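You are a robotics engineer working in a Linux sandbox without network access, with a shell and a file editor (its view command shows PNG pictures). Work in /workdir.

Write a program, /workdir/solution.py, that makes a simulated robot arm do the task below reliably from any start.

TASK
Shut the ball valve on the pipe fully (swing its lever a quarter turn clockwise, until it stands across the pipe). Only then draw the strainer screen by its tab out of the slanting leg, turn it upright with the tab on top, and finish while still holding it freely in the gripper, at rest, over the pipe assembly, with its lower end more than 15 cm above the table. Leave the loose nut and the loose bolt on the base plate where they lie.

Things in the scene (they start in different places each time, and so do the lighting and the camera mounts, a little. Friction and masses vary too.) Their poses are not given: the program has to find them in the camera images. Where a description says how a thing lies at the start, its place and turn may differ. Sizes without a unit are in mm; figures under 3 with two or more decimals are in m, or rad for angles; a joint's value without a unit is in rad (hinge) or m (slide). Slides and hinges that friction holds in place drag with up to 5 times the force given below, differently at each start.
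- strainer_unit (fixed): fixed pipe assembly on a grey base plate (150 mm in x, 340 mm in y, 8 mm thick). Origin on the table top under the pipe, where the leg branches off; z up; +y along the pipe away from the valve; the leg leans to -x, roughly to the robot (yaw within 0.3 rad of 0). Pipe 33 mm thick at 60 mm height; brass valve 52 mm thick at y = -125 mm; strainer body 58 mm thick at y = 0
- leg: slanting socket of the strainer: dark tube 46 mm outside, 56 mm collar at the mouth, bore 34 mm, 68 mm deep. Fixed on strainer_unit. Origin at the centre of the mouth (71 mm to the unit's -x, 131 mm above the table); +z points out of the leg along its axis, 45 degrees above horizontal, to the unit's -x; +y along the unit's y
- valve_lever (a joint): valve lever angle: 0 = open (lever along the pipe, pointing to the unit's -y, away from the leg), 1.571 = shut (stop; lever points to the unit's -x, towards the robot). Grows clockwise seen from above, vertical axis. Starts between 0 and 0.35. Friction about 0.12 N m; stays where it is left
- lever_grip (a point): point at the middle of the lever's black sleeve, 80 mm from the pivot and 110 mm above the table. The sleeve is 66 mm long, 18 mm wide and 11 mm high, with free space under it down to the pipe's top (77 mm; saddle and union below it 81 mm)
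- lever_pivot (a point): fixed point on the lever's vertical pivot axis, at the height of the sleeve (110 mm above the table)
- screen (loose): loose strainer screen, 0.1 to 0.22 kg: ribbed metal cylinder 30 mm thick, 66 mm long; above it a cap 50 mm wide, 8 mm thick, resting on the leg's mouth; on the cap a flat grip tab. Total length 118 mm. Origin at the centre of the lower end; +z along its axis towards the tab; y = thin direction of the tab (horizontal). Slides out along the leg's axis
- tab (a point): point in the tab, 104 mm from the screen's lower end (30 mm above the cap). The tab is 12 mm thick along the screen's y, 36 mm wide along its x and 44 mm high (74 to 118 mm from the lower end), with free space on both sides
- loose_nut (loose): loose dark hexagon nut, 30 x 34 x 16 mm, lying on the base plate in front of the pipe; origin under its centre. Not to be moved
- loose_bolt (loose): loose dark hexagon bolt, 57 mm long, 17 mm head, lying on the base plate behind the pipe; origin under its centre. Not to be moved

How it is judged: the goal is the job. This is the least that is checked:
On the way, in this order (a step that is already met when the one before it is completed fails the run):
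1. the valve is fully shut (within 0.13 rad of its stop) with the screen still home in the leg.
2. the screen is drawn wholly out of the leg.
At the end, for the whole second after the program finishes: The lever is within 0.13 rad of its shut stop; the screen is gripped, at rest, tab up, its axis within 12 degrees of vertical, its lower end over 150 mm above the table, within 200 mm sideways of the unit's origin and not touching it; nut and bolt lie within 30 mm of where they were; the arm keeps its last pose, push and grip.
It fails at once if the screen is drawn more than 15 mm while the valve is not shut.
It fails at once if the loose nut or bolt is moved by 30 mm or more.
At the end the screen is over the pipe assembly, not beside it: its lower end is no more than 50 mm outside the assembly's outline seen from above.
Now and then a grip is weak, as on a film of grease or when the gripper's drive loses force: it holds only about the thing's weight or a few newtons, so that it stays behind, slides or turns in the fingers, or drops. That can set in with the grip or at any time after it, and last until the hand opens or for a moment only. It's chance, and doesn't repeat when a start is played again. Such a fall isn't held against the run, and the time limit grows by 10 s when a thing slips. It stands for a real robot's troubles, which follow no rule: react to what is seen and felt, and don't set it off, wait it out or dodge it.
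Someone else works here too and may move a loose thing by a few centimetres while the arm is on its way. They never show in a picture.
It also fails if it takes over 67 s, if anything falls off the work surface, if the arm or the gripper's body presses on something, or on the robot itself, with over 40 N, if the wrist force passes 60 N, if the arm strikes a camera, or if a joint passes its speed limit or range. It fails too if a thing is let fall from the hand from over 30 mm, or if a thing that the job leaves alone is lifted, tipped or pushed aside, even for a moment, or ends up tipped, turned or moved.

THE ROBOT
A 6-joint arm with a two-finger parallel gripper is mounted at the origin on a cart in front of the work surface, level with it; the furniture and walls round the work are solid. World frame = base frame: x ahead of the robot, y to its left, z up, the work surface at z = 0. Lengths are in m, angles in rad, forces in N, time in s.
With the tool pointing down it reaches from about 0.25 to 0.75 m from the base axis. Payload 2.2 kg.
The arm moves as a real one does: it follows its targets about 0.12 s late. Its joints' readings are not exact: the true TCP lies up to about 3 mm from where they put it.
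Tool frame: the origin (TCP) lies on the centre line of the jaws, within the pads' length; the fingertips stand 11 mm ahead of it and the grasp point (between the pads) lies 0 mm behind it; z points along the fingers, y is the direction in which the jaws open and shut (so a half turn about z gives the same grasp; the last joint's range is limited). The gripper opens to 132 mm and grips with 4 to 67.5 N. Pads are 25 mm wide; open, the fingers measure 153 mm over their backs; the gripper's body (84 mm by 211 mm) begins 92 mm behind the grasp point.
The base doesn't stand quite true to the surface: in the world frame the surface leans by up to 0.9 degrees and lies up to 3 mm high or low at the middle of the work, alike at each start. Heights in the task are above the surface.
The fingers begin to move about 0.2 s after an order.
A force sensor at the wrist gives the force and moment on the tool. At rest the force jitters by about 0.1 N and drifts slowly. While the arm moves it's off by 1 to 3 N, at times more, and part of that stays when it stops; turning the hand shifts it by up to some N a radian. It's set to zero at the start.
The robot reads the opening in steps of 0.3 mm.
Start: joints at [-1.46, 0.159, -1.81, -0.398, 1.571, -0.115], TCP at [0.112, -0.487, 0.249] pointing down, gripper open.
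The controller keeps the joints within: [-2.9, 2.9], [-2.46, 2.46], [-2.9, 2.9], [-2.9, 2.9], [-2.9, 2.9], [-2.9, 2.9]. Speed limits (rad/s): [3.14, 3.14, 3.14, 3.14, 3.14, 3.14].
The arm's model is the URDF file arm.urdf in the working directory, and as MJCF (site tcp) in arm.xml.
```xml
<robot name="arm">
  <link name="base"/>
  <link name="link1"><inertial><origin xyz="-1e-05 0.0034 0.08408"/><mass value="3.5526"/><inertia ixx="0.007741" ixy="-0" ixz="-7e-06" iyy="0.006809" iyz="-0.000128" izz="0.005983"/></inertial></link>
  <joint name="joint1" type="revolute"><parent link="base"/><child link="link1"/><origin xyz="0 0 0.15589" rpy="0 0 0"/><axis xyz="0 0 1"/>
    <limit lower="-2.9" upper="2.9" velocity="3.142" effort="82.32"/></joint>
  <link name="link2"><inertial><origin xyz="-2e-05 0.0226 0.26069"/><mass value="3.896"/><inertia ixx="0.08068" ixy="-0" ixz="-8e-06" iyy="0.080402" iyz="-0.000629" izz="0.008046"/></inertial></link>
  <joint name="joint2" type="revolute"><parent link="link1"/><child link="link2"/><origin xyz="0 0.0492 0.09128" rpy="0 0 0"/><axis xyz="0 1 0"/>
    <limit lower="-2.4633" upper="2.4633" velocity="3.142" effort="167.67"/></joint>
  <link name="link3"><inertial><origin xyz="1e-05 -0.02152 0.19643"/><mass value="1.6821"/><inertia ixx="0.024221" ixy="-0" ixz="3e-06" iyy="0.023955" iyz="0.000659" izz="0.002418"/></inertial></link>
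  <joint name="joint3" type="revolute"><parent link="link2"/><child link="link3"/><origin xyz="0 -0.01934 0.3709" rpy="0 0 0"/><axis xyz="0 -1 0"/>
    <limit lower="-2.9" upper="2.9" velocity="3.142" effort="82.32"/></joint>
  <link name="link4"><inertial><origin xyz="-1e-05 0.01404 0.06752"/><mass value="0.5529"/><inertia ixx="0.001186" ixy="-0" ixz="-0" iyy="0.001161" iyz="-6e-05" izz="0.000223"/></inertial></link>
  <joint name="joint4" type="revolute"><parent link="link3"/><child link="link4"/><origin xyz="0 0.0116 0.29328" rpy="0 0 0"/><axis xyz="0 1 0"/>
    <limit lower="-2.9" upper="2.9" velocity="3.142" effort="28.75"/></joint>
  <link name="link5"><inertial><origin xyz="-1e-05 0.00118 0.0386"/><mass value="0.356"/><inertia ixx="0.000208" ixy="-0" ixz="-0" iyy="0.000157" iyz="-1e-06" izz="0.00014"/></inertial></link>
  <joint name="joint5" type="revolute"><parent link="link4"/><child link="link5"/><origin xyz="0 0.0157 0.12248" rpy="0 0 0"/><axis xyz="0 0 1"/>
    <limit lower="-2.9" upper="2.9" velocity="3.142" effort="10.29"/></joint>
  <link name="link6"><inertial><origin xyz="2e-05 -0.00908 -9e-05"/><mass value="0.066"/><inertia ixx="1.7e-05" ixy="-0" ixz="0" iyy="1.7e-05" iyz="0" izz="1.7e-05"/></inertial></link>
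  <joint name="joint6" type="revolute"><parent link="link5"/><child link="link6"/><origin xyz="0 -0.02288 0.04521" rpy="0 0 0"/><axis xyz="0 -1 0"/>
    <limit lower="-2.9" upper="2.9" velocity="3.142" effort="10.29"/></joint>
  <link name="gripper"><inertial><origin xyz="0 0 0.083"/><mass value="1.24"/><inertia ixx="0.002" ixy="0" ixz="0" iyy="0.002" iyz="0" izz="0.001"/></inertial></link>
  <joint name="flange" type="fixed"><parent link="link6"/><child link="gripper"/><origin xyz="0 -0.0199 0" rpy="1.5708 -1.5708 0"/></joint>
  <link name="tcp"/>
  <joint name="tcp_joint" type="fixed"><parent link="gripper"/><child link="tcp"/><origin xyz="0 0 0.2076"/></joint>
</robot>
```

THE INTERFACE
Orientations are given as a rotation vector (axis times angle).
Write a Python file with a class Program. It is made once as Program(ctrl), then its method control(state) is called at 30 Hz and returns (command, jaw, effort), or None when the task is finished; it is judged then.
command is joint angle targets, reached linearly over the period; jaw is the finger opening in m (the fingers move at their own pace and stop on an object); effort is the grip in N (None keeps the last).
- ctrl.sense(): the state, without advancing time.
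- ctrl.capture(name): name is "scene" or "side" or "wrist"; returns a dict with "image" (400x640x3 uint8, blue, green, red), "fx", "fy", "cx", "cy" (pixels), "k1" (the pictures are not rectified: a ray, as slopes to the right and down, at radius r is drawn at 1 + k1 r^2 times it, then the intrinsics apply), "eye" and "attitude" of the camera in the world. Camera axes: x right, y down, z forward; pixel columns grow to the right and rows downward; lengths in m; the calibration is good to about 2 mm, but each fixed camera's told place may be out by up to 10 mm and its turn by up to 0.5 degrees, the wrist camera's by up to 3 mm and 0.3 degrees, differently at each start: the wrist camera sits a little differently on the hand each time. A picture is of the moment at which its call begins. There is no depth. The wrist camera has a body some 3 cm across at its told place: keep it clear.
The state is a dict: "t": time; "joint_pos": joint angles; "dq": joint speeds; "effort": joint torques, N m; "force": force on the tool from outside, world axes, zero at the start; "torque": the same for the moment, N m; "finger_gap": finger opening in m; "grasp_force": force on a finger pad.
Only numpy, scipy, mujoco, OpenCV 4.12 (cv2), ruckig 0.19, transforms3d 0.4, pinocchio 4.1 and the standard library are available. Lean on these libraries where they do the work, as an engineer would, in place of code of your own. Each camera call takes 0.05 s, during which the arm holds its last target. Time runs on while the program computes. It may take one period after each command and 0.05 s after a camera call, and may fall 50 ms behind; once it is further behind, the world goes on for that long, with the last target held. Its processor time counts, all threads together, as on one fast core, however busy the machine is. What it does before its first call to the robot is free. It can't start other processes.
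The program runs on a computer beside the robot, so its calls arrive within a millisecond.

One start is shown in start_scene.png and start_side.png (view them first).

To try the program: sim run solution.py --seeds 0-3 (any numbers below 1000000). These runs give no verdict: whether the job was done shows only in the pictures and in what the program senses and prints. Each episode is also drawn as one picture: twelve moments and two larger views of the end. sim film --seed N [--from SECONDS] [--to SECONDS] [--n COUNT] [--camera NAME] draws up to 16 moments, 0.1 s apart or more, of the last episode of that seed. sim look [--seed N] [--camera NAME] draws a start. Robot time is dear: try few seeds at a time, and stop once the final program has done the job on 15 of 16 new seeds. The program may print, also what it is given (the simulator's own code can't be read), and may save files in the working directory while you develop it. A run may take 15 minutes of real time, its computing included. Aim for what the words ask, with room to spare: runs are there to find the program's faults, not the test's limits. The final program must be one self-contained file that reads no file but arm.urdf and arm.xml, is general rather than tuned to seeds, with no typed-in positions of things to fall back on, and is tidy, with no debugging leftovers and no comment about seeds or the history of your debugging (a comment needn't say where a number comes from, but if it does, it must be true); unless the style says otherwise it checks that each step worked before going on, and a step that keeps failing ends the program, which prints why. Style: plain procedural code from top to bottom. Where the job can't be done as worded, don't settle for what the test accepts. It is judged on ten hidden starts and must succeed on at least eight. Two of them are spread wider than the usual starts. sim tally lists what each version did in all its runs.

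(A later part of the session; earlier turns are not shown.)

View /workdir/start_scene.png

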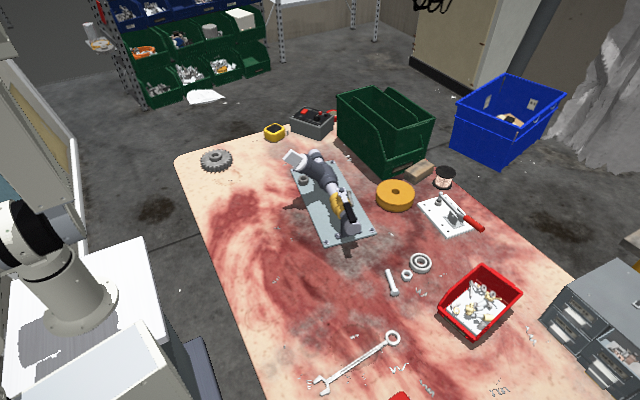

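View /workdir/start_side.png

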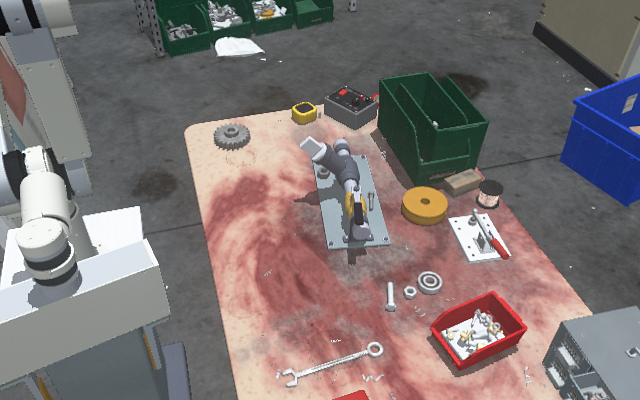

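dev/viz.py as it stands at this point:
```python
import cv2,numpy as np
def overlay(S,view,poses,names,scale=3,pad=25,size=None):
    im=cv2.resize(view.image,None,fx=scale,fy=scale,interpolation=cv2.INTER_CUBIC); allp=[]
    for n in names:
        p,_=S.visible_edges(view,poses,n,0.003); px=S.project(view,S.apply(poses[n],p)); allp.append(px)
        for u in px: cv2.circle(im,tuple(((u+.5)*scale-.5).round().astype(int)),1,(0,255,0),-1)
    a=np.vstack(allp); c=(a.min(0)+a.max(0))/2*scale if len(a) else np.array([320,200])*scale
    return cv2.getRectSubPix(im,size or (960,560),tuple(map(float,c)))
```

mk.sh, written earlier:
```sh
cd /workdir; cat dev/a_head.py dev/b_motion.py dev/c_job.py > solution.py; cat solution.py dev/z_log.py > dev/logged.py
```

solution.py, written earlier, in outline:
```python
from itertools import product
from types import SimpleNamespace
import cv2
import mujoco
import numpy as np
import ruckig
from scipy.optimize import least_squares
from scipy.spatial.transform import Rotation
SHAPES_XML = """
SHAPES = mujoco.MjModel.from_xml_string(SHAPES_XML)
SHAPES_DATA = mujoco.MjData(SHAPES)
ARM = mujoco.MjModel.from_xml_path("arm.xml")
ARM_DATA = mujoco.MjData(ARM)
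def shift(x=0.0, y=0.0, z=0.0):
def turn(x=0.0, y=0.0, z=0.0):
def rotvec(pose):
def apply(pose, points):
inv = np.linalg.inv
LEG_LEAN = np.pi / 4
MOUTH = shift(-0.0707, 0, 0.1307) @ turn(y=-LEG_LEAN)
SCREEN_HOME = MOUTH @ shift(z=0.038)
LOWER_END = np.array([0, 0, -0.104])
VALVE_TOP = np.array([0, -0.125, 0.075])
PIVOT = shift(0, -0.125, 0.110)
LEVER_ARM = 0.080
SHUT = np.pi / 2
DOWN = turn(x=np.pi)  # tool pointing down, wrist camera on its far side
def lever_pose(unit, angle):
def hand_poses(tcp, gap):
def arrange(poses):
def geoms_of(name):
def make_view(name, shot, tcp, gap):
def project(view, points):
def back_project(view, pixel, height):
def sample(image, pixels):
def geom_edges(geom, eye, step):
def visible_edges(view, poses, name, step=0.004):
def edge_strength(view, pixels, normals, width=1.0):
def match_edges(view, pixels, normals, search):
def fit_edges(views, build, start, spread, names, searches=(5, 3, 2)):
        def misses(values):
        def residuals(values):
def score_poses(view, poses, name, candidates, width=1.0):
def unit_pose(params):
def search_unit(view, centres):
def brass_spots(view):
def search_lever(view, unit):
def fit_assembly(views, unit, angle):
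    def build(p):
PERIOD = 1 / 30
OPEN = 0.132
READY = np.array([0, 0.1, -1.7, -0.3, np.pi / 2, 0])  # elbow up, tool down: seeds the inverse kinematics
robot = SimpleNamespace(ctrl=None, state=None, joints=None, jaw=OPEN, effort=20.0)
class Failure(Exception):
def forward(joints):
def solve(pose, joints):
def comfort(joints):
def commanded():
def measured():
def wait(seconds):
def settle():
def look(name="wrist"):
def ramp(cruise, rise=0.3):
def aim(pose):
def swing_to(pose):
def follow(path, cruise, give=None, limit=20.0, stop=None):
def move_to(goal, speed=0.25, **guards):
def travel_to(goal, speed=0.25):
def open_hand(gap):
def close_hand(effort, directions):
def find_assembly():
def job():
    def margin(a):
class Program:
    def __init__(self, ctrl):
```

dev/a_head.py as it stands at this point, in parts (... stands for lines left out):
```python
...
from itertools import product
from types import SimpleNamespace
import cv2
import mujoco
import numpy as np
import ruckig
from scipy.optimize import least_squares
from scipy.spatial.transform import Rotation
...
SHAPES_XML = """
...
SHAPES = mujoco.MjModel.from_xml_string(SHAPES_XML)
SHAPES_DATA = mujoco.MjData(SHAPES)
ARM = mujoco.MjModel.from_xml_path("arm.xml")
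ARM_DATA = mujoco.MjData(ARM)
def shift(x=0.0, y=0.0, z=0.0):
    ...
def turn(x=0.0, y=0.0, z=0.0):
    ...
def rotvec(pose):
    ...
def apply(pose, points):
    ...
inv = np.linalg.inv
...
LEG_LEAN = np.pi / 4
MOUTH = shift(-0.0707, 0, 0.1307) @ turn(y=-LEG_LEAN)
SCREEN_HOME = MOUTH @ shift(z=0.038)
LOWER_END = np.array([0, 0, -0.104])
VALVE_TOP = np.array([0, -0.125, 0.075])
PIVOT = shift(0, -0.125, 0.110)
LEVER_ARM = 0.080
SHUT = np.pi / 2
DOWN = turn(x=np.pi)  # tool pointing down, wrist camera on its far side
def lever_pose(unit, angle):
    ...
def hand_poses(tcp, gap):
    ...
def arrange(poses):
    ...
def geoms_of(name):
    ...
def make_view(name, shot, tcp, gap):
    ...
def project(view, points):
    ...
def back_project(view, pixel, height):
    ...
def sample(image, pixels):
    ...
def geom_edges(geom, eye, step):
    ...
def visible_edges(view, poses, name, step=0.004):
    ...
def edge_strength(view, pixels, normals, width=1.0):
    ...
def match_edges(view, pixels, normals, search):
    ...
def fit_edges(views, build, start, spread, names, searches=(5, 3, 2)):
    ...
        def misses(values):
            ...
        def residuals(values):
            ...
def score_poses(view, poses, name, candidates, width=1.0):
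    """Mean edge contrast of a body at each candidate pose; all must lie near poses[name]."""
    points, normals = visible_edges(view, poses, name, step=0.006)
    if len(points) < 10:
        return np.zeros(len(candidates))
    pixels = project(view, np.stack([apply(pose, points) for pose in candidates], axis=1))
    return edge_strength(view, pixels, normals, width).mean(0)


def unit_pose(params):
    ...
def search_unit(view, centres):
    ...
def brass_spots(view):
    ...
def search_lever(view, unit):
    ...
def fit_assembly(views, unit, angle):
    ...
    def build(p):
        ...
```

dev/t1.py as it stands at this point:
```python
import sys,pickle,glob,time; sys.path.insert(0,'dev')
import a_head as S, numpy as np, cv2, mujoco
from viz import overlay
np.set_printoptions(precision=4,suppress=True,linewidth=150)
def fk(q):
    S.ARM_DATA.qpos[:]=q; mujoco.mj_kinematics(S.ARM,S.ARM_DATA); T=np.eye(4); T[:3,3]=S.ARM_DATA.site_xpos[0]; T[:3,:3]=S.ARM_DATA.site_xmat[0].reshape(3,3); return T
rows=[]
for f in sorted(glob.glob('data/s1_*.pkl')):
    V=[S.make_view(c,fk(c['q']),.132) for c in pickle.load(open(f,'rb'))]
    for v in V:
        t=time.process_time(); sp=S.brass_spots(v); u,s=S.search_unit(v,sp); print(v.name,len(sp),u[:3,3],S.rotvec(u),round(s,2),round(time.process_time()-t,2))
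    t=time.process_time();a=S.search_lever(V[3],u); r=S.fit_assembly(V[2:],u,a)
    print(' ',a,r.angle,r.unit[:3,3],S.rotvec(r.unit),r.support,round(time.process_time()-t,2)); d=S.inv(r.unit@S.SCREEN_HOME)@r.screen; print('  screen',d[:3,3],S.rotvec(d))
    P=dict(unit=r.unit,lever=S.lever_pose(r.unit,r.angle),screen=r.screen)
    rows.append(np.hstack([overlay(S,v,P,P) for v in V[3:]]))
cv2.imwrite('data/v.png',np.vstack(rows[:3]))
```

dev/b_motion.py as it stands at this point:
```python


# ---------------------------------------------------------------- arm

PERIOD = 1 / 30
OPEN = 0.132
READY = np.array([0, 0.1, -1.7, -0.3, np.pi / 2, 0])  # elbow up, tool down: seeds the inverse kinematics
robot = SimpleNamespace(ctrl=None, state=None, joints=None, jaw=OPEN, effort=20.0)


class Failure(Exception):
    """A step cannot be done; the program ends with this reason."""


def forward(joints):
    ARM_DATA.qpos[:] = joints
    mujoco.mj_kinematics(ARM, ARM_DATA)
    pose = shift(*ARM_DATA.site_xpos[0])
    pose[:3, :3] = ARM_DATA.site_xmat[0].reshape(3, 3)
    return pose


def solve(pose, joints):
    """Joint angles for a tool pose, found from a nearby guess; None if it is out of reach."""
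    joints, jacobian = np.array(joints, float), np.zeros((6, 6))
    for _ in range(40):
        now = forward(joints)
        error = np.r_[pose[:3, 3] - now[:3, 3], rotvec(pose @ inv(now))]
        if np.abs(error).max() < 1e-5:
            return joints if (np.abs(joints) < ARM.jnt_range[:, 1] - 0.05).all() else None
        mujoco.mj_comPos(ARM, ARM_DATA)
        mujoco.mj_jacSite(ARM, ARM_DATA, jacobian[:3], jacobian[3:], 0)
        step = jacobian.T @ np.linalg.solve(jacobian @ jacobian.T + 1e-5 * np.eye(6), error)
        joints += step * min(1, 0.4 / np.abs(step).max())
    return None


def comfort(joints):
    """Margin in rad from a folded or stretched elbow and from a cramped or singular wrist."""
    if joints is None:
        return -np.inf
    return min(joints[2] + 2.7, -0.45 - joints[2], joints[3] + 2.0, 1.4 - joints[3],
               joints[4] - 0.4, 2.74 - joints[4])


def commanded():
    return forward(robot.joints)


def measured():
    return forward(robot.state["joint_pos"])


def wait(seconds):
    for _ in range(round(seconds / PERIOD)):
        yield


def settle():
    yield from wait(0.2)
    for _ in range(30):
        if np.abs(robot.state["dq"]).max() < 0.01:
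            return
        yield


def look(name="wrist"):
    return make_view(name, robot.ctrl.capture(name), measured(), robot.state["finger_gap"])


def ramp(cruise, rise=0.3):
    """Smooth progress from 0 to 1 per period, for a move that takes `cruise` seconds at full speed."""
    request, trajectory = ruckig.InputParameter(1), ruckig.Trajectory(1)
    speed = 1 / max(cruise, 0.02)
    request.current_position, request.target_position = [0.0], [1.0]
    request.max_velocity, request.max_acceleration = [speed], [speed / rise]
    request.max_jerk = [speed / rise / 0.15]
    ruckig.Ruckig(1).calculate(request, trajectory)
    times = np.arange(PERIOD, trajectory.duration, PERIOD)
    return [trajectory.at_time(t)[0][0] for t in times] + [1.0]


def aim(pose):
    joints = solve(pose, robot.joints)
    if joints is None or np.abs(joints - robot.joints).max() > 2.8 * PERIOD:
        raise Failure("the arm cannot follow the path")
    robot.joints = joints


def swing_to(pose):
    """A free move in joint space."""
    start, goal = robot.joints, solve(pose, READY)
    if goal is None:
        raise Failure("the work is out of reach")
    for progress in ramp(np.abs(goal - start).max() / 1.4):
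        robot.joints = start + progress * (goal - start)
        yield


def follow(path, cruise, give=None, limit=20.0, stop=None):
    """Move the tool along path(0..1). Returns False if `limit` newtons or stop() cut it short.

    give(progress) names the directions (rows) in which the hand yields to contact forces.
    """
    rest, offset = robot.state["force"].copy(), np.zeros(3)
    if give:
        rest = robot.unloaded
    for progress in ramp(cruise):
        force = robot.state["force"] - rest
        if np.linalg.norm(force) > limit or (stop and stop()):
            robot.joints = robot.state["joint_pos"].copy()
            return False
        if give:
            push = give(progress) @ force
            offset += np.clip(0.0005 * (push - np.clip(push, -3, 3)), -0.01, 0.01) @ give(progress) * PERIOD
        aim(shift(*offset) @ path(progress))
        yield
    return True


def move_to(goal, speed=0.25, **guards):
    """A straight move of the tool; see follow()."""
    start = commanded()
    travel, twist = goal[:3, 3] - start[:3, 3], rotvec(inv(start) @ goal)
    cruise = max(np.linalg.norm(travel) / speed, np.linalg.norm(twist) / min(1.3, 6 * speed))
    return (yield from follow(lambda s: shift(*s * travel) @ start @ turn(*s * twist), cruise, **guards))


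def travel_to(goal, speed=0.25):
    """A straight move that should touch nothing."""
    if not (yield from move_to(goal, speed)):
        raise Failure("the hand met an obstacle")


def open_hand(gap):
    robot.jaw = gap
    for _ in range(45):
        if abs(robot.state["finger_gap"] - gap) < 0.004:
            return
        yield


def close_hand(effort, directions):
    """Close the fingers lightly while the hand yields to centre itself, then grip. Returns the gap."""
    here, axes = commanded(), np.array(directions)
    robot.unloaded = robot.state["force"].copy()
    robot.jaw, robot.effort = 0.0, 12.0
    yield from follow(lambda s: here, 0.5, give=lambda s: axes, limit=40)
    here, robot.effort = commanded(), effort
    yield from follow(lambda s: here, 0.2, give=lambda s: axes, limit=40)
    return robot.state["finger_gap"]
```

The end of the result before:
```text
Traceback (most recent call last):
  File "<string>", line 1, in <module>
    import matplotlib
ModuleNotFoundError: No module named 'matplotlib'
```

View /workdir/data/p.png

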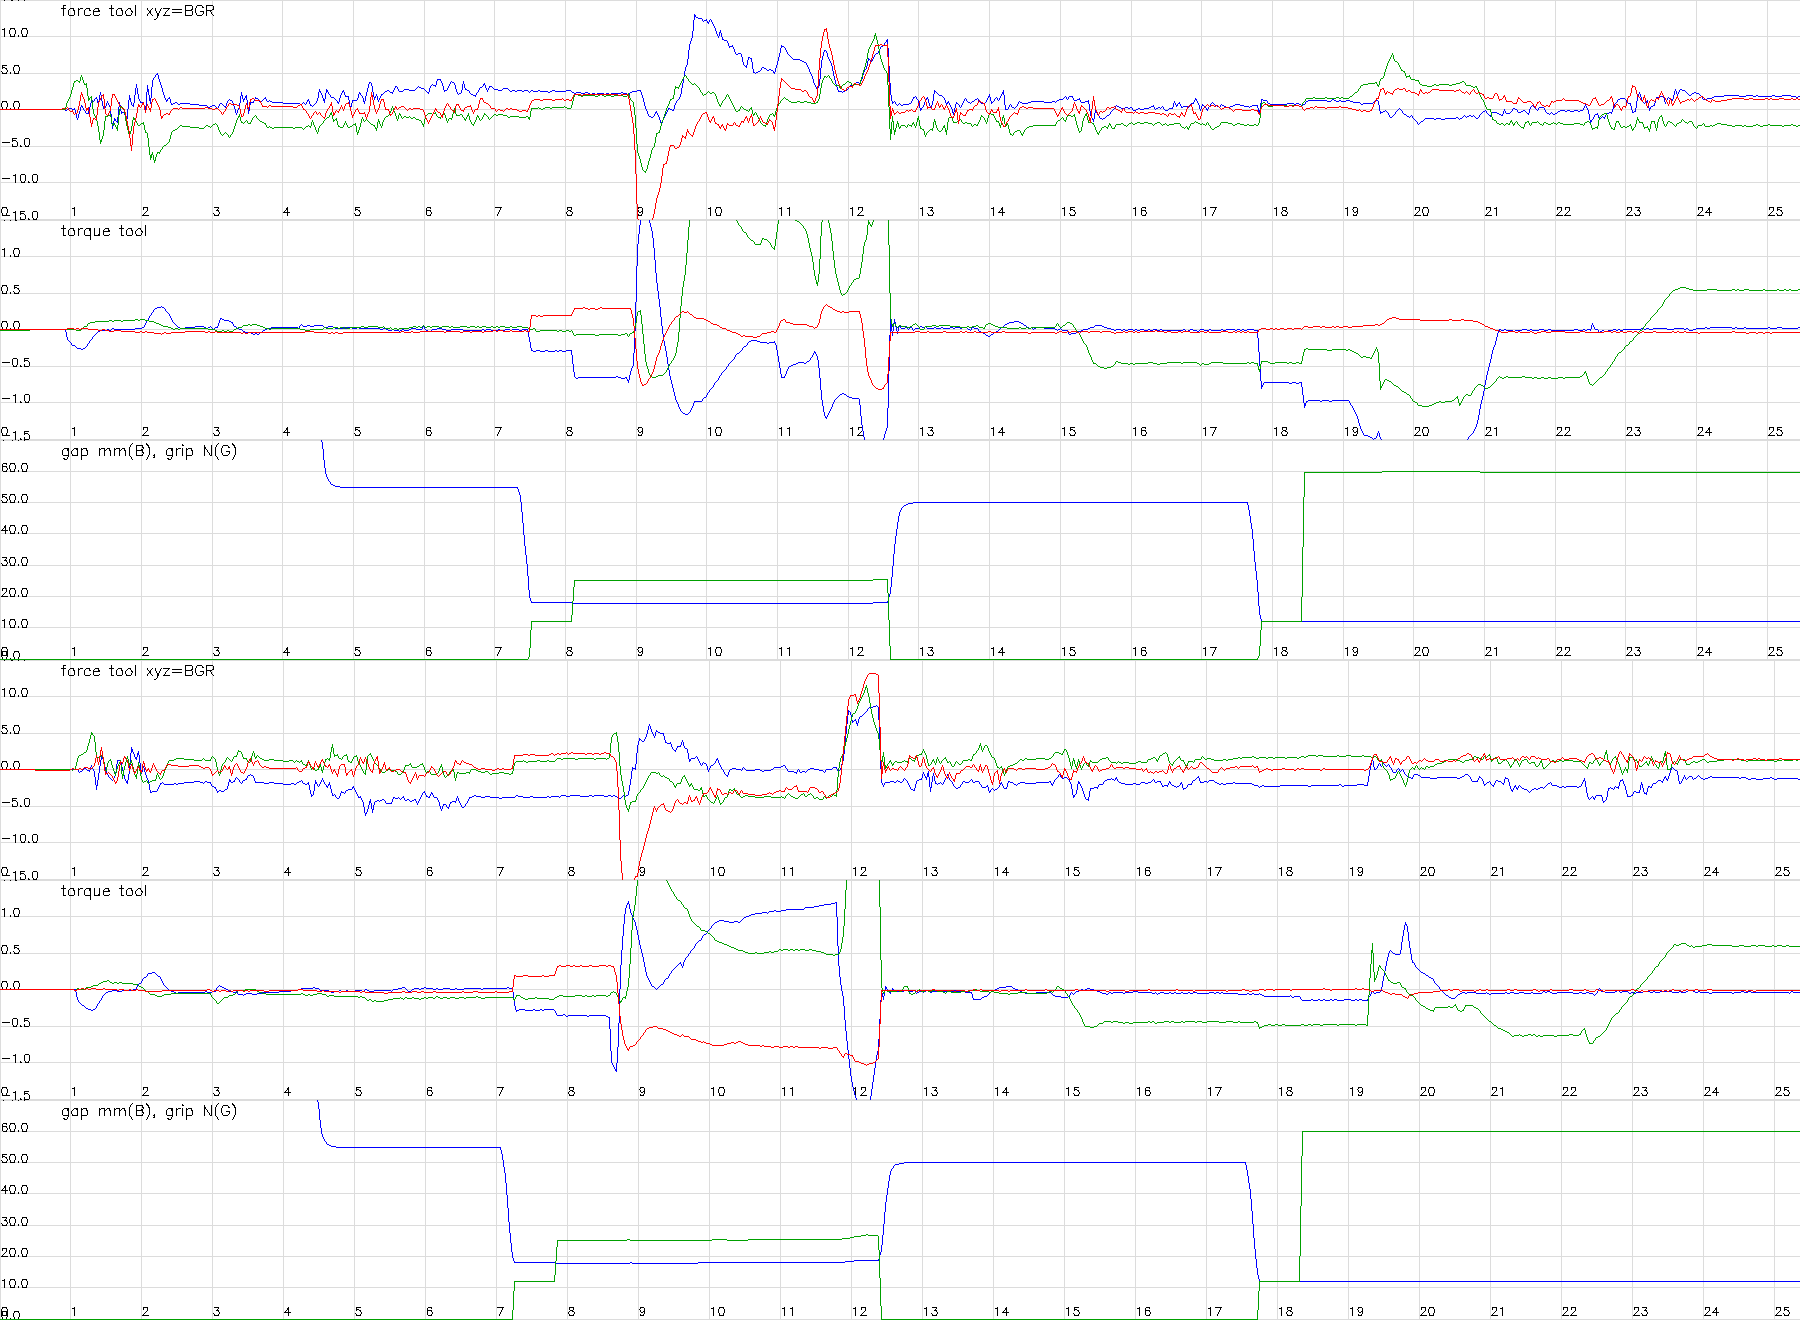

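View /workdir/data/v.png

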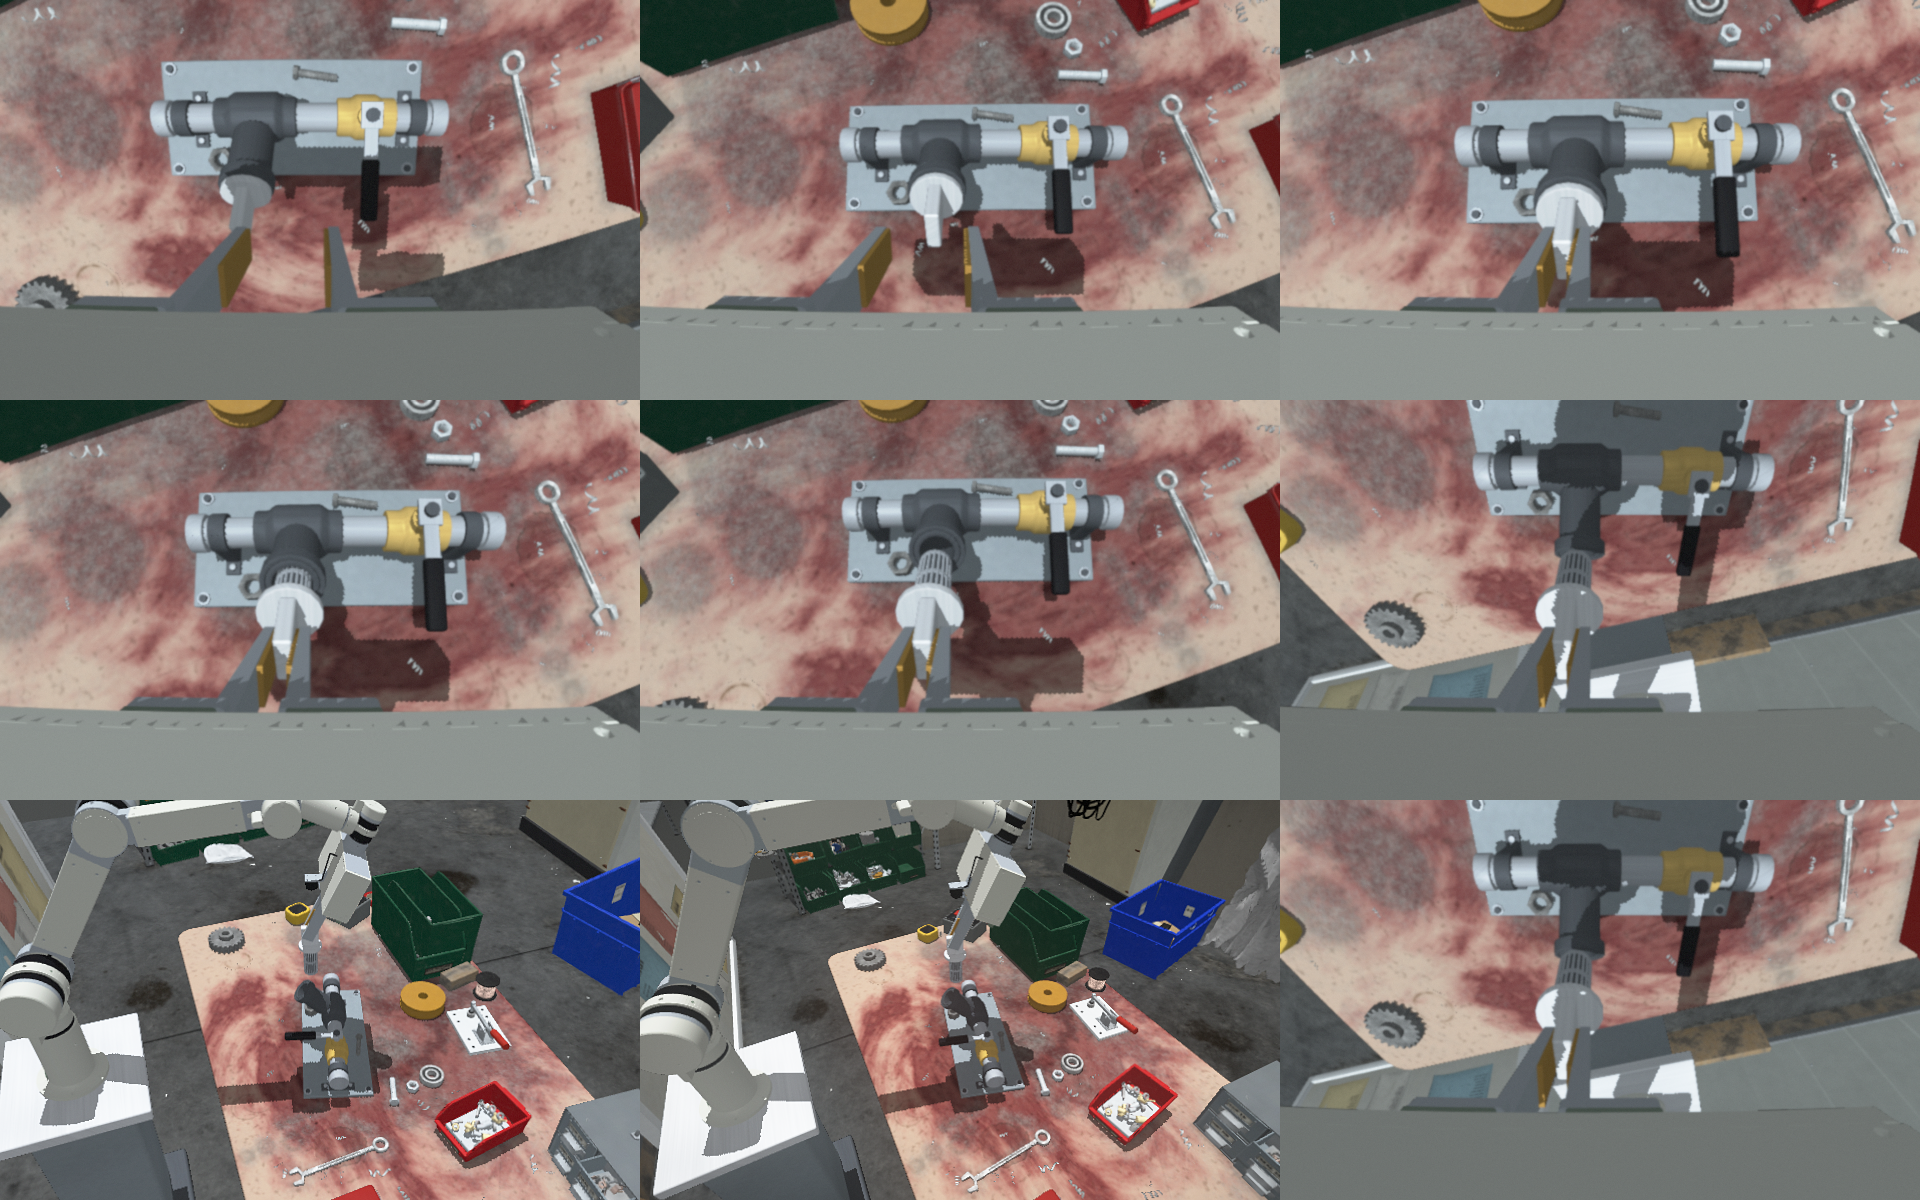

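```bash
cd /workdir; cat >> dev/a_head.py <<'E'


def camera_error(view, seen_at, unit):
    """How far a fixed camera's told place is out, from where it shows the accurately known unit."""
    start = apply(seen_at, VALVE_TOP) - apply(unit, VALVE_TOP)
    return fit_edges([view], lambda p: {"unit": shift(*p) @ unit}, start, [0.01] * 3, ["unit"])[0]


def best_screen(views, others, groups, build, spread, keep=4):
    """Search groups of nearby candidate screen poses, refine the best; returns pose and score.

    build(guess, parameters) is the pose near a guess that the refinement may adjust.
    """
    def scores(group, width):
        poses = {**others, "screen": group[len(group) // 2]}
        return np.mean([score_poses(view, poses, "screen", group, width) for view in views], axis=0)

    guesses = []
    for group in groups:
        values = scores(group, 1.5)
        guesses.append((values.max(), group[values.argmax()]))
    results = []
    for _, guess in sorted(guesses, key=lambda g: -g[0])[:keep]:
        params, support = fit_edges(views, lambda p: {**others, "screen": build(guess, p)},
                                    np.zeros(len(spread)), spread, ["screen"], (4, 2))
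        pose = build(guess, params)
        results.append((scores([pose], 1.0)[0], pose, support["screen"]))
    return max(results, key=lambda r: r[0])[1:]


def screen_in_hand(views, others, tcp, expected, wide):
    """The screen's pose in the tool frame: between the pads it can only slide and turn about y."""
    def build(guess, p):
        return tcp @ shift(*p[:3]) @ inv(tcp) @ guess @ inv(axes) @ turn(y=p[3]) @ axes

    axes = inv(shift(*expected[:3, 3])) @ expected
    slides = np.arange(-0.024, 0.025, 0.004) if wide else [0.0]
    turns = np.arange(-1.2, 1.21, 0.08) if wide else [0.0]
    groups = [[tcp @ shift(*expected[:3, 3] + (x, 0, z)) @ turn(y=angle) @ axes for x, z in product(slides, slides)]
              for angle in turns]
    pose, support = best_screen(views, others, groups, build, [0.005, 0.002, 0.005, 0.08])
    return inv(tcp) @ pose, support
E
sed -i 's/    return edge_strength(view, pixels, normals, width).mean(0)/    return edge_strength(view, pixels, normals, width).sum(0) \/ (len(points) + 15)/' dev/a_head.py
python3 - <<'E'
s=open('/workdir/dev/a_head.py').read()
s=s.replace("np.stack([apply(pose, points) for pose in candidates], axis=1)","np.einsum('kij,nj->nki', candidates[:, :3, :3], points) + candidates[:, :3, 3]".replace("'",'"'))
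s=s.replace("    if len(points) < 10:","    candidates = np.array(candidates)\n    if len(points) < 10:")
open('/workdir/dev/a_head.py','w').write(s)
E
sh dev/mk.sh; cat > dev/t3.py <<'E'
import sys,pickle,glob,time; sys.path[:0]=['dev','.']
import solution as S, numpy as np, cv2
from viz import overlay
np.set_printoptions(precision=4,suppress=True,linewidth=150)
rows=[]
for f,sl in zip(sorted(glob.glob('data/run_*'))[:2],(20,25)):
    L=pickle.load(open(f,'rb'))['views']; V=[S.make_view(l['name'],l['shot'],l['tcp'],l['gap']) for l in L]
    u,s=S.search_unit(V[2],S.brass_spots(V[0])); r=S.fit_assembly(V[2:4],u,S.search_lever(V[3],u)); 
    for k in (0,1):
        e=S.camera_error(V[k],S.search_unit(V[k],S.brass_spots(V[k]))[0],r.unit); print(e); V[10+k].eye=V[10+k].eye-e
    O=dict(unit=r.unit,lever=S.lever_pose(r.unit,1.57)); ex=S.inv(S.turn(y=np.radians(sl))@S.DOWN); ims=[]
    for ks in ([6],[7],[8],[9],[9,10],[9,11]):
      for wide in (0,1):
        t=time.process_time(); tcp=L[ks[0]]['tcp']; h,s=S.screen_in_hand([V[k] for k in ks],O,tcp,S.shift(.004*wide,0,-.006*wide)@S.turn(y=.3*wide)@ex,wide); d=S.inv(ex)@h
        print(ks,wide,d[:3,3],S.rotvec(d),round(s,2),round(time.process_time()-t,2))
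      ims.append(overlay(S,V[ks[-1]],{**O,'screen':tcp@h},['screen'],size=(320,460)))
    rows.append(np.hstack(ims))
cv2.imwrite('data/v.png',np.vstack(rows))
E
OMP_NUM_THREADS=1 python3 dev/t3.py
```

View /workdir/data/v.png

```text
[ 0.0067 -0.0071 -0.0034]
[ 0.0054 -0.0045  0.0052]
[6] 0 [-0.0022  0.0025 -0.0038] [-0.    -0.044 -0.   ] 0.65 0.01
[6] 1 [0.003  0.0016 0.0023] [-0.      0.0338 -0.    ] 0.53 0.27
[7] 0 [-0.0025  0.0026 -0.0044] [-0.     -0.0393 -0.    ] 0.7 0.01
[7] 1 [ 0.      0.0026 -0.0058] [-0.      0.0749 -0.    ] 0.71 0.27
[8] 0 [-0.0022  0.0024 -0.004 ] [ 0.     -0.0276 -0.    ] 0.69 0.01
[8] 1 [-0.0019  0.0025 -0.0039] [-0.     -0.0254  0.    ] 0.7 0.28
[9] 0 [-0.0007  0.0023 -0.003 ] [-0.     -0.0133 -0.    ] 0.64 0.01
[9] 1 [-0.0007  0.0023 -0.0031] [-0.     -0.0126 -0.    ] 0.63 0.29
[9, 10] 0 [ 0.0003  0.002  -0.0017] [-0.     -0.0136 -0.    ] 0.7 0.02
[9, 10] 1 [ 0.0003  0.002  -0.0017] [-0.     -0.0136 -0.    ] 0.71 0.48
[9, 11] 0 [-0.0007  0.0022 -0.0027] [-0.     -0.0201 -0.    ] 0.65 0.02
[9, 11] 1 [-0.001   0.0022 -0.003 ] [ 0.     -0.0244 -0.    ] 0.69 0.48
[-0.0014  0.0047 -0.0045]
[ 0.0008 -0.0034  0.0099]
[6] 0 [-0.0003 -0.0005 -0.0022] [ 0.     -0.0101 -0.    ] 0.63 0.01
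[6] 1 [-0.0002 -0.0004 -0.0025] [0.     0.0026 0.    ] 0.62 0.28
[7] 0 [-0.0016 -0.0004 -0.0024] [ 0.     -0.0255  0.    ] 0.69 0.01
[7] 1 [-0.0015 -0.0002 -0.0035] [0.     0.0118 0.    ] 0.7 0.28
[8] 0 [-0.0017 -0.0002 -0.0028] [ 0.     -0.0145  0.    ] 0.69 0.01
[8] 1 [-0.0014 -0.0001 -0.0032] [ 0.     -0.0078  0.    ] 0.74 0.29
[9] 0 [-0.0011 -0.0002 -0.003 ] [-0.     -0.0039  0.    ] 0.65 0.01
[9] 1 [-0.0011 -0.0002 -0.003 ] [ 0.     -0.0048  0.    ] 0.64 0.28
[9, 10] 0 [ 0.0012 -0.0006 -0.0006] [-0.      0.0022  0.    ] 0.65 0.02
[9, 10] 1 [ 0.0012 -0.0007 -0.0006] [-0.      0.0023 -0.    ] 0.66 0.48
[9, 11] 0 [ 0.0011 -0.0007 -0.0008] [-0.     -0.0013  0.    ] 0.64 0.02
[9, 11] 1 [ 0.0012 -0.0007 -0.0007] [-0.      0.0028  0.    ] 0.63 0.48
```

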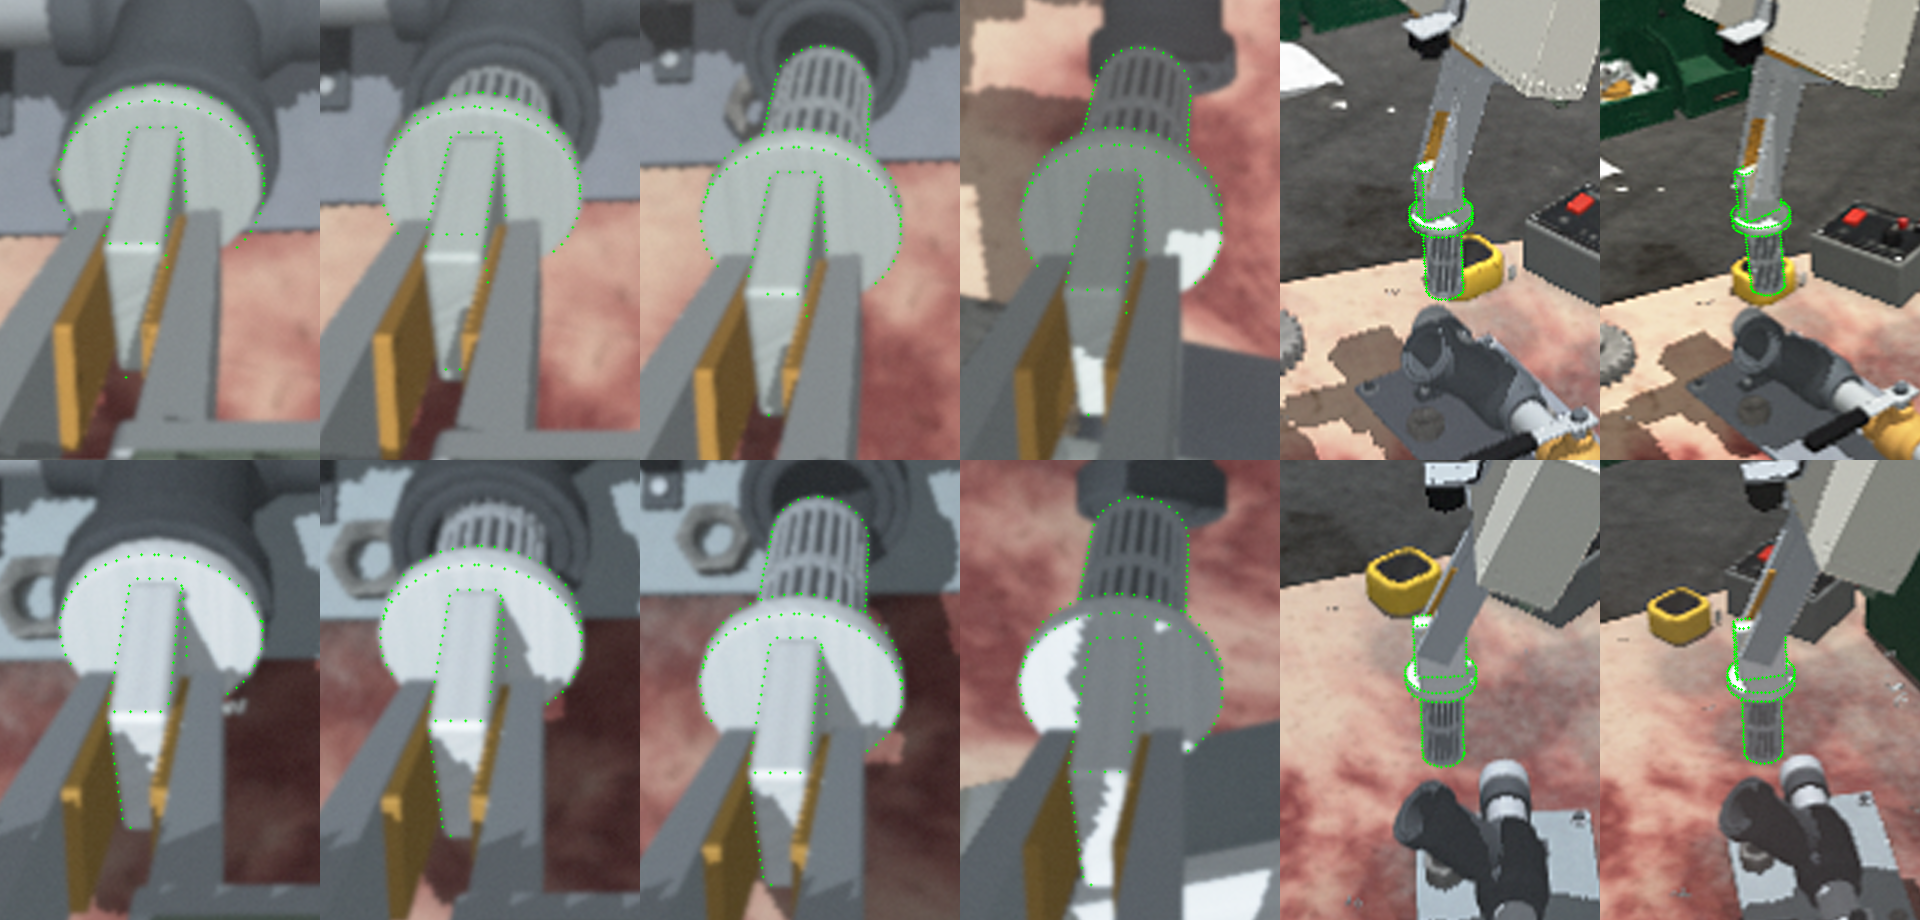

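```bash
cd /workdir; cat >> dev/a_head.py <<'E'


def screen_in_leg(view, others, home):
    """How far the screen stands out of its seat, and how well the picture bears that out."""
    groups = [[home @ shift(z=middle + step) for step in np.arange(-0.004, 0.0041, 0.002)]
              for middle in np.arange(0, 0.065, 0.008)]
    pose, support = best_screen([view], others, groups, lambda guess, p: guess @ shift(*p), [0.001, 0.002, 0.004])
    return (inv(home) @ pose)[2, 3], support
E
python3 - <<'E'
s=open('dev/b_motion.py').read()
s=s.replace("effort=20.0)","effort=20.0, unloaded=None)")
s=s.replace('''    return make_view(name, robot.ctrl.capture(name), measured(), robot.state["finger_gap"])
''','''    view = make_view(name, robot.ctrl.capture(name), measured(), robot.state["finger_gap"])
    return view
''') if 0 else s
s=s.replace('''    here, axes = commanded(), np.array(directions)
    robot.unloaded = robot.state["force"].copy()
    robot.jaw, robot.effort = 0.0, 12.0
    yield from follow(lambda s: here, 0.5, give=lambda s: axes, limit=40)
    here, robot.effort = commanded(), effort
    yield from follow(lambda s: here, 0.2, give=lambda s: axes, limit=40)
    return robot.state["finger_gap"]
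''','''    robot.unloaded = robot.state["force"].copy()
    robot.jaw = 0.0
    for robot.effort, seconds in ((12.0, 0.6), (effort, 0.35)):
        yield from follow(lambda s, here=commanded(): here, seconds, rise=0.01, give=lambda s: directions, limit=40)
    return robot.state["finger_gap"]
''')
s=s.replace("def follow(path, cruise, give=None","def follow(path, cruise, rise=0.3, give=None").replace("in ramp(cruise):","in ramp(cruise, rise):").replace("speed / rise / 0.15]","speed / rise / (rise / 2)]")
open('dev/b_motion.py','w').write(s)
E
cat > dev/c_job.py <<'E'


# ---------------------------------------------------------------- the task

ATTEMPTS = 4
GRIP_FORCE = 65.0
GRIP_DEPTH = 0.005  # below the tab point, so that more of the pads bears on the tab
DRAWN = 0.085  # the screen's body is 66 mm long
END_PLACE = shift(-0.05, 0, 0.29)  # of the tab over the unit: the lower end is then 186 mm up


def over(unit, x, y, z):
    return unit @ shift(x, y, z) @ DOWN


def fixtures(work):
    return {"unit": work.unit, "lever": lever_pose(work.unit, work.angle)}


def look_from(work, name):
    """A picture from a fixed camera, with the error in its told place taken out."""
    view = look(name)
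    view.eye = view.eye - work.camera_errors[name]
    view.pose[:3, 3] = view.eye
    return view


def find_assembly():
    """Find the assembly with the fixed cameras, then measure it from two places with the wrist camera."""
    for _ in range(ATTEMPTS):
        sightings = {}
        for name in ("side", "scene"):
            view = look(name)
            spots = brass_spots(view)
            if spots:
                sightings[name] = (*search_unit(view, spots), view)
        if not sightings:
            continue
        rough = max(sightings.values(), key=lambda sighting: sighting[1])[0]
        rough = shift(*rough[:2, 3]) @ turn(z=rotvec(rough)[2])
        yield from swing_to(over(rough, -0.11, 0.0, 0.25))
        yield from settle()
        views = [look()]
        yield from travel_to(over(rough, -0.06, -0.10, 0.23))
        yield from settle()
        views.append(look())
        unit, _ = search_unit(views[1], [apply(rough, VALVE_TOP)])
        work = fit_assembly(views, unit, search_lever(views[1], unit))
        if work.support["unit"] > 0.5 and min(work.support.values()) > 0.3:
            work.camera_errors = {name: camera_error(view, seen_at, work.unit)
                                  for name, (seen_at, support, view) in sightings.items() if support > 0.6}
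            return work
    raise Failure("the pipe assembly was not recognised in the pictures")


def swing_lever(work):
    """Grip the sleeve from above and carry it round the pivot until the stop is felt."""
    def grip(angle):
        return lever_pose(work.unit, angle) @ shift(y=-LEVER_ARM) @ turn(z=np.pi / 2) @ DOWN

    def arc(start, end, rate, **guards):
        offset = commanded() @ inv(grip(start))

        def path(progress):
            return offset @ grip(start + progress * (end - start))

        yield from follow(path, abs(end - start) / rate, give=lambda s: path(s)[:3, [0, 2]].T, limit=30, **guards)

    def resistance():
        arm = measured()[:3, 3] - (work.unit @ PIVOT)[:3, 3]
        return robot.state["torque"][2] + np.cross(arm, robot.state["force"])[2]

    robot.jaw = 0.055
    yield from travel_to(shift(z=0.11) @ grip(work.angle))
    if (yield from move_to(grip(work.angle), 0.15)):
        yield from settle()
        gap = yield from close_hand(18.0, commanded()[:3, [0, 2]].T)
        if 0.014 < gap < 0.026:
            nearly = max(work.angle, SHUT - 0.1)
            yield from arc(work.angle, nearly, 0.7, rise=0.5)
            yield from wait(0.2)
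            drag = resistance()
            yield from arc(nearly, SHUT + 0.1, 0.15, stop=lambda: resistance() > drag + 0.6)
    yield from open_hand(0.05)
    yield from travel_to(shift(z=0.11) @ commanded())


def survey(work):
    """Pictures from all cameras, with the open hand always at the same place above the assembly."""
    robot.jaw = OPEN
    yield from travel_to(over(work.unit, -0.09, -0.03, 0.27))
    yield from settle()
    return [look()] + [look_from(work, name) for name in work.camera_errors]


def shut_valve(work):
    for _ in range(ATTEMPTS):
        yield from swing_lever(work)
        work.before = yield from survey(work)
        view = work.before[0]
        seen = fit_assembly([view], work.unit, search_lever(view, work.unit))
        work.angle = seen.angle
        if abs(seen.angle - SHUT) < 0.05 and seen.support["lever"] > 0.25:
            print(f"Valve shut: lever seen at {seen.angle:.3f} rad.")
            return
    raise Failure(f"the valve would not shut: the lever stands at {work.angle:.2f} rad")


def dropped():
    return robot.state["finger_gap"] < 0.007


def weak():
    return robot.state["grasp_force"] < GRIP_FORCE / 2


def tab_grip(slant):
    """The tool's pose on the tab, leaning by `slant` from the screen's axis in the tab's plane."""
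    return shift(z=-GRIP_DEPTH) @ turn(y=slant) @ DOWN


def draw_screen(work):
    """Draw the screen out of the leg in stages. Returns its pose in the hand, or None if it slipped."""
    home = work.screen
    stations = home, home @ shift(z=DRAWN), work.unit @ END_PLACE
    grip = max((tab_grip(slant) for slant in np.radians(np.arange(0, 51, 5))),
               key=lambda g: min(comfort(solve(station @ g, READY)) for station in stations))
    axes = (work.unit @ MOUTH)[:3, :3].T
    guards = dict(speed=0.06, give=lambda s: axes[:2], limit=30, stop=lambda: dropped() or weak())

    robot.jaw = 0.05
    yield from travel_to(home @ grip @ shift(z=-0.055))
    held = yield from move_to(home @ grip, 0.1, limit=12)
    yield from settle()
    if held:
        gap = yield from close_hand(GRIP_FORCE, axes[:2])
        held = 0.009 < gap < 0.016 and not weak()
    seat = commanded()
    seated, _ = screen_in_leg(look(), fixtures(work), home)
    out = 0.0
    for stage in (0.02, 0.048):
        if held:
            pulled = axes[2] @ (commanded() - seat)[:3, 3]
            held = yield from move_to(shift(*(stage - pulled) * axes[2]) @ commanded(), **guards)
            yield from settle()
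            out, support = screen_in_leg(look(), fixtures(work), home)
            out -= seated
            print("DBG stage", stage, seated, out, support, robot.state["t"])
            held = held and abs(out - stage) < 0.005
    if held:
        yield from move_to(shift(*(DRAWN - stage) * axes[2]) @ commanded(), **{**guards, "stop": dropped})
        return inv(grip)
    print("The screen did not follow the hand: seating it again.")
    if not dropped():
        yield from move_to(shift(*-out * axes[2]) @ commanded(), 0.06, give=guards["give"], limit=15)
    yield from open_hand(0.05)
    yield from travel_to(commanded() @ shift(z=-0.055))
    return None


def hold_upright(work, in_hand):
    for _ in range(3):
        yield from move_to(work.unit @ END_PLACE @ inv(in_hand), 0.15, stop=dropped)
        yield from settle()
        for k in range(2):
            if dropped():
                return False
            views = [look()] + [look_from(work, name) for name in list(work.camera_errors)[:1]]
            now, support = screen_in_hand(views, fixtures(work), measured(), in_hand, k == 0)
            d = inv(in_hand) @ now
            print("DBG", d[:3, 3], rotvec(d), support, robot.state["grasp_force"], robot.state["t"])
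            in_hand = now
            yield from wait(0.6)
        tilt = np.arccos((measured() @ in_hand)[2, 2])
        if tilt < 0.08 and not dropped():
            return True
    return False


def job():
    work = yield from find_assembly()
    print("DBG", work.unit[:3, 3], rotvec(work.unit), work.angle, [round(float(v), 2) for v in work.support.values()], robot.state["t"])
    yield from shut_valve(work)
    for _ in range(ATTEMPTS):
        in_hand = yield from draw_screen(work)
        if in_hand is not None:
            if (yield from hold_upright(work, in_hand)):
                print("Done.")
                return
            print("DBG dropped", robot.state["t"])
            yield from wait(1)
            yield from survey(work)
            return


class Program:
    def __init__(self, ctrl):
        robot.ctrl = ctrl
        self.steps = job()

    def control(self, state):
        robot.state = state
        if robot.joints is None:
            robot.joints = state["joint_pos"].copy()
        try:
            next(self.steps)
        except StopIteration:
            return None
        except Failure as reason:
            print("Stopped:", reason)
            return None
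        return robot.joints, robot.jaw, robot.effort
E
sh dev/mk.sh; mkdir -p data/old; mv data/run_* data/old; sim run dev/logged.py --seeds 2-9
```

```text
seed 2: ran (16.51 s, 1.46 s of it while the program computed)
  peaks (forces smoothed over 0.04 s; joint_speed as a share of its limit): {'wrist_N': 17.3, 'joint_speed': 0.69}
  printed:
    DBG [ 0.6756  0.1206 -0.0047] [-0.0034  0.0081 -0.2448] 0.33777045817521645 [0.75, 0.6, 0.64] 3.9917
    Valve shut: lever seen at 1.573 rad.
    Stopped: the arm cannot follow the path
    data/run_20673691_0.2869.pkl
seed 3: ran (26.06 s, 1.82 s of it while the program computed)
  peaks (forces smoothed over 0.04 s; joint_speed as a share of its limit): {'wrist_N': 16.95, 'joint_speed': 0.6}
  printed:
    DBG [ 0.5228 -0.0742 -0.0036] [0.007  0.0128 0.0507] 0.1026814177416138 [0.77, 0.62, 0.58] 3.65
    Valve shut: lever seen at 1.579 rad.
    DBG stage 0.02 -0.0014358276795850833 0.01768025941728077 0.6547619047619048 18.875
    DBG stage 0.048 -0.0014358276795850833 0.04793066747221242 0.66 20.0583
    DBG [-0.0036  0.0007 -0.0028] [ 0.     -0.0175  0.    ] 0.5271317829457365 64.99568939208984 23.0083
    DBG [0. 0. 0.] [-0.     -0.0001  0.    ] 0.5096525096525096 64.99540328979492 24.0583
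    Done.
    data/run_20686194_0.2626.pkl
seed 4: ran (26.23 s, 1.73 s of it while the program computed)
  peaks (forces smoothed over 0.04 s; joint_speed as a share of its limit): {'wrist_N': 20.68, 'joint_speed': 0.82}
  printed:
    DBG [ 0.6515  0.1447 -0.0058] [ 0.0009  0.0063 -0.247 ] 0.34196390062353915 [0.73, 0.52, 0.64] 4.0583
    Valve shut: lever seen at 1.567 rad.
    DBG stage 0.02 -0.0028103158793036653 0.01865415393234926 0.7613636363636364 19.0667
    DBG stage 0.048 -0.0028103158793036653 0.04688523920363069 0.7444444444444445 20.25
    DBG [ 0.0033 -0.      0.0008] [-0.      0.0141  0.    ] 0.7490494296577946 64.98913049697876 23.2333
    DBG [-0.0001  0.0001  0.0003] [-0.      0.0001  0.    ] 0.7578125 64.98902678489685 24.2333
    Done.
    data/run_20689462_0.2696.pkl
seed 5: ran (33.23 s, 1.85 s of it while the program computed)
  peaks (forces smoothed over 0.04 s; joint_speed as a share of its limit): {'wrist_N': 19.35, 'joint_speed': 0.61}
  printed:
    DBG [ 0.5473  0.1086 -0.0049] [ 0.0019  0.0115 -0.1285] 0.14410992488504096 [0.76, 0.59, 0.59] 4.1083
    Valve shut: lever seen at 1.576 rad.
    DBG stage 0.02 -0.0013424931295460962 0.01866993242989426 0.7634408602150538 19.8417
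    DBG stage 0.048 -0.0013424931295460962 0.017901786058936775 0.7978723404255319 20.0917
    The screen did not follow the hand: seating it again.
    DBG stage 0.02 -0.0013334919736497641 0.018651130826916912 0.7634408602150538 26.0583
    DBG stage 0.048 -0.0013334919736497641 0.04744126882368466 0.8037383177570093 27.2417
    DBG [ 0.0015 -0.001   0.0003] [ 0.     -0.0063  0.    ] 0.7545787545787546 64.99614715576172 30.225
    DBG [ 0.0002 -0.0001  0.0002] [0.     0.0058 0.    ] 0.7703703703703704 64.99635815620422 31.2333
    Done.
    data/run_20700429_0.2895.pkl
seed 6: ran (30.7 s, 1.62 s of it while the program computed)
  peaks (forces smoothed over 0.04 s; joint_speed as a share of its limit): {'wrist_N': 18.27, 'joint_speed': 0.7}
  printed:
    DBG [ 0.5834  0.094  -0.0015] [ 0.0043  0.0093 -0.0719] 0.017992427571300623 [0.75, 0.67, 0.67] 3.8833
    Valve shut: lever seen at 1.577 rad.
    The screen did not follow the hand: seating it again.
    DBG stage 0.02 -0.0027940643087234762 0.016868278592001573 0.6941176470588235 23.5583
    DBG stage 0.048 -0.0027940643087234762 0.04656137024676185 0.72 24.7417
    DBG [-0.0028 -0.0003 -0.0028] [-0.     -0.0076  0.    ] 0.8735632183908046 64.9948525428772 27.6583
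    DBG [-0.0002 -0.      0.    ] [-0.     -0.0048 -0.    ] 0.8288973384030418 64.99452710151672 28.7
    Done.
    data/run_20717269_0.2643.pkl
seed 7: ran (25.92 s, 1.75 s of it while the program computed)
  peaks (forces smoothed over 0.04 s; joint_speed as a share of its limit): {'wrist_N': 16.67, 'joint_speed': 0.82}
  printed:
    DBG [ 0.6314  0.0605 -0.0039] [ 0.001   0.0144 -0.1591] 0.35708546452602463 [0.76, 0.58, 0.65] 3.9
    Valve shut: lever seen at 1.577 rad.
    DBG stage 0.02 -0.002571502958354843 0.018531991528153657 0.6976744186046512 18.6917
    DBG stage 0.048 -0.002571502958354843 0.046988198364360856 0.7634408602150538 19.875
    DBG [-0.0027  0.0011 -0.0051] [ 0.     -0.0226  0.    ] 0.7607843137254902 65.0000524520874 22.8583
    DBG [-0.0002  0.      0.0001] [ 0.     -0.0032  0.    ] 0.7450980392156863 64.99975562095642 23.9167
    Done.
    data/run_20723743_0.2638.pkl
seed 8: ran (26.12 s, 1.52 s of it while the program computed)
  peaks (forces smoothed over 0.04 s; joint_speed as a share of its limit): {'wrist_N': 17.72, 'joint_speed': 0.62}
  printed:
    DBG [ 0.5557  0.1346 -0.0037] [0.0001 0.0139 0.1724] 0.09481779101063778 [0.76, 0.66, 0.64] 3.8583
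    Valve shut: lever seen at 1.578 rad.
    DBG stage 0.02 -0.0015162005896305342 0.01894347759656287 0.7176470588235294 18.9167
    DBG stage 0.048 -0.0015162005896305342 0.04714678479440301 0.7346938775510204 20.1
    DBG [-0.002   0.001  -0.0017] [ 0.     -0.0148  0.    ] 0.7176470588235294 64.99105095863342 23.0833
    DBG [ 0.0001  0.     -0.0001] [ 0.      0.0027 -0.    ] 0.7384615384615385 64.99128699302673 24.125
    Done.
    data/run_20724022_0.2904.pkl
seed 9: ran (30.68 s, 1.83 s of it while the program computed)
  peaks (forces smoothed over 0.04 s; joint_speed as a share of its limit): {'wrist_N': 16.18, 'joint_speed': 0.82}
  printed:
    DBG [ 0.6467  0.0469 -0.0035] [0.0032 0.0035 0.17  ] 0.11489631679263244 [0.72, 0.57, 0.69] 3.9417
    Valve shut: lever seen at 1.573 rad.
    The screen did not follow the hand: seating it again.
    DBG stage 0.02 -0.0055819834090542475 0.02021104109037436 0.7142857142857143 23.5583
    DBG stage 0.048 -0.0055819834090542475 0.04931839757187581 0.7244897959183674 24.7417
    DBG [-0.0001 -0.0015 -0.0006] [0.     0.0006 0.    ] 0.7786259541984732 64.99777436256409 27.6917
    DBG [-0.0002 -0.      0.0001] [ 0.     -0.0016  0.    ] 0.8171206225680934 64.9979567527771 28.6833
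    Done.
    data/run_20739023_0.2810.pkl
seed 2 drawn, picture: /workdir/pics/film_15_2.png
seed 3 drawn, picture: /workdir/pics/film_15_3.png
seed 4 drawn, picture: /workdir/pics/film_15_4.png
seed 5 drawn, picture: /workdir/pics/film_15_5.png
seed 6 drawn, picture: /workdir/pics/film_15_6.png
seed 7 drawn, picture: /workdir/pics/film_15_7.png
seed 8 drawn, picture: /workdir/pics/film_15_8.png
seed 9 drawn, picture: /workdir/pics/film_15_9.png
8 run
```

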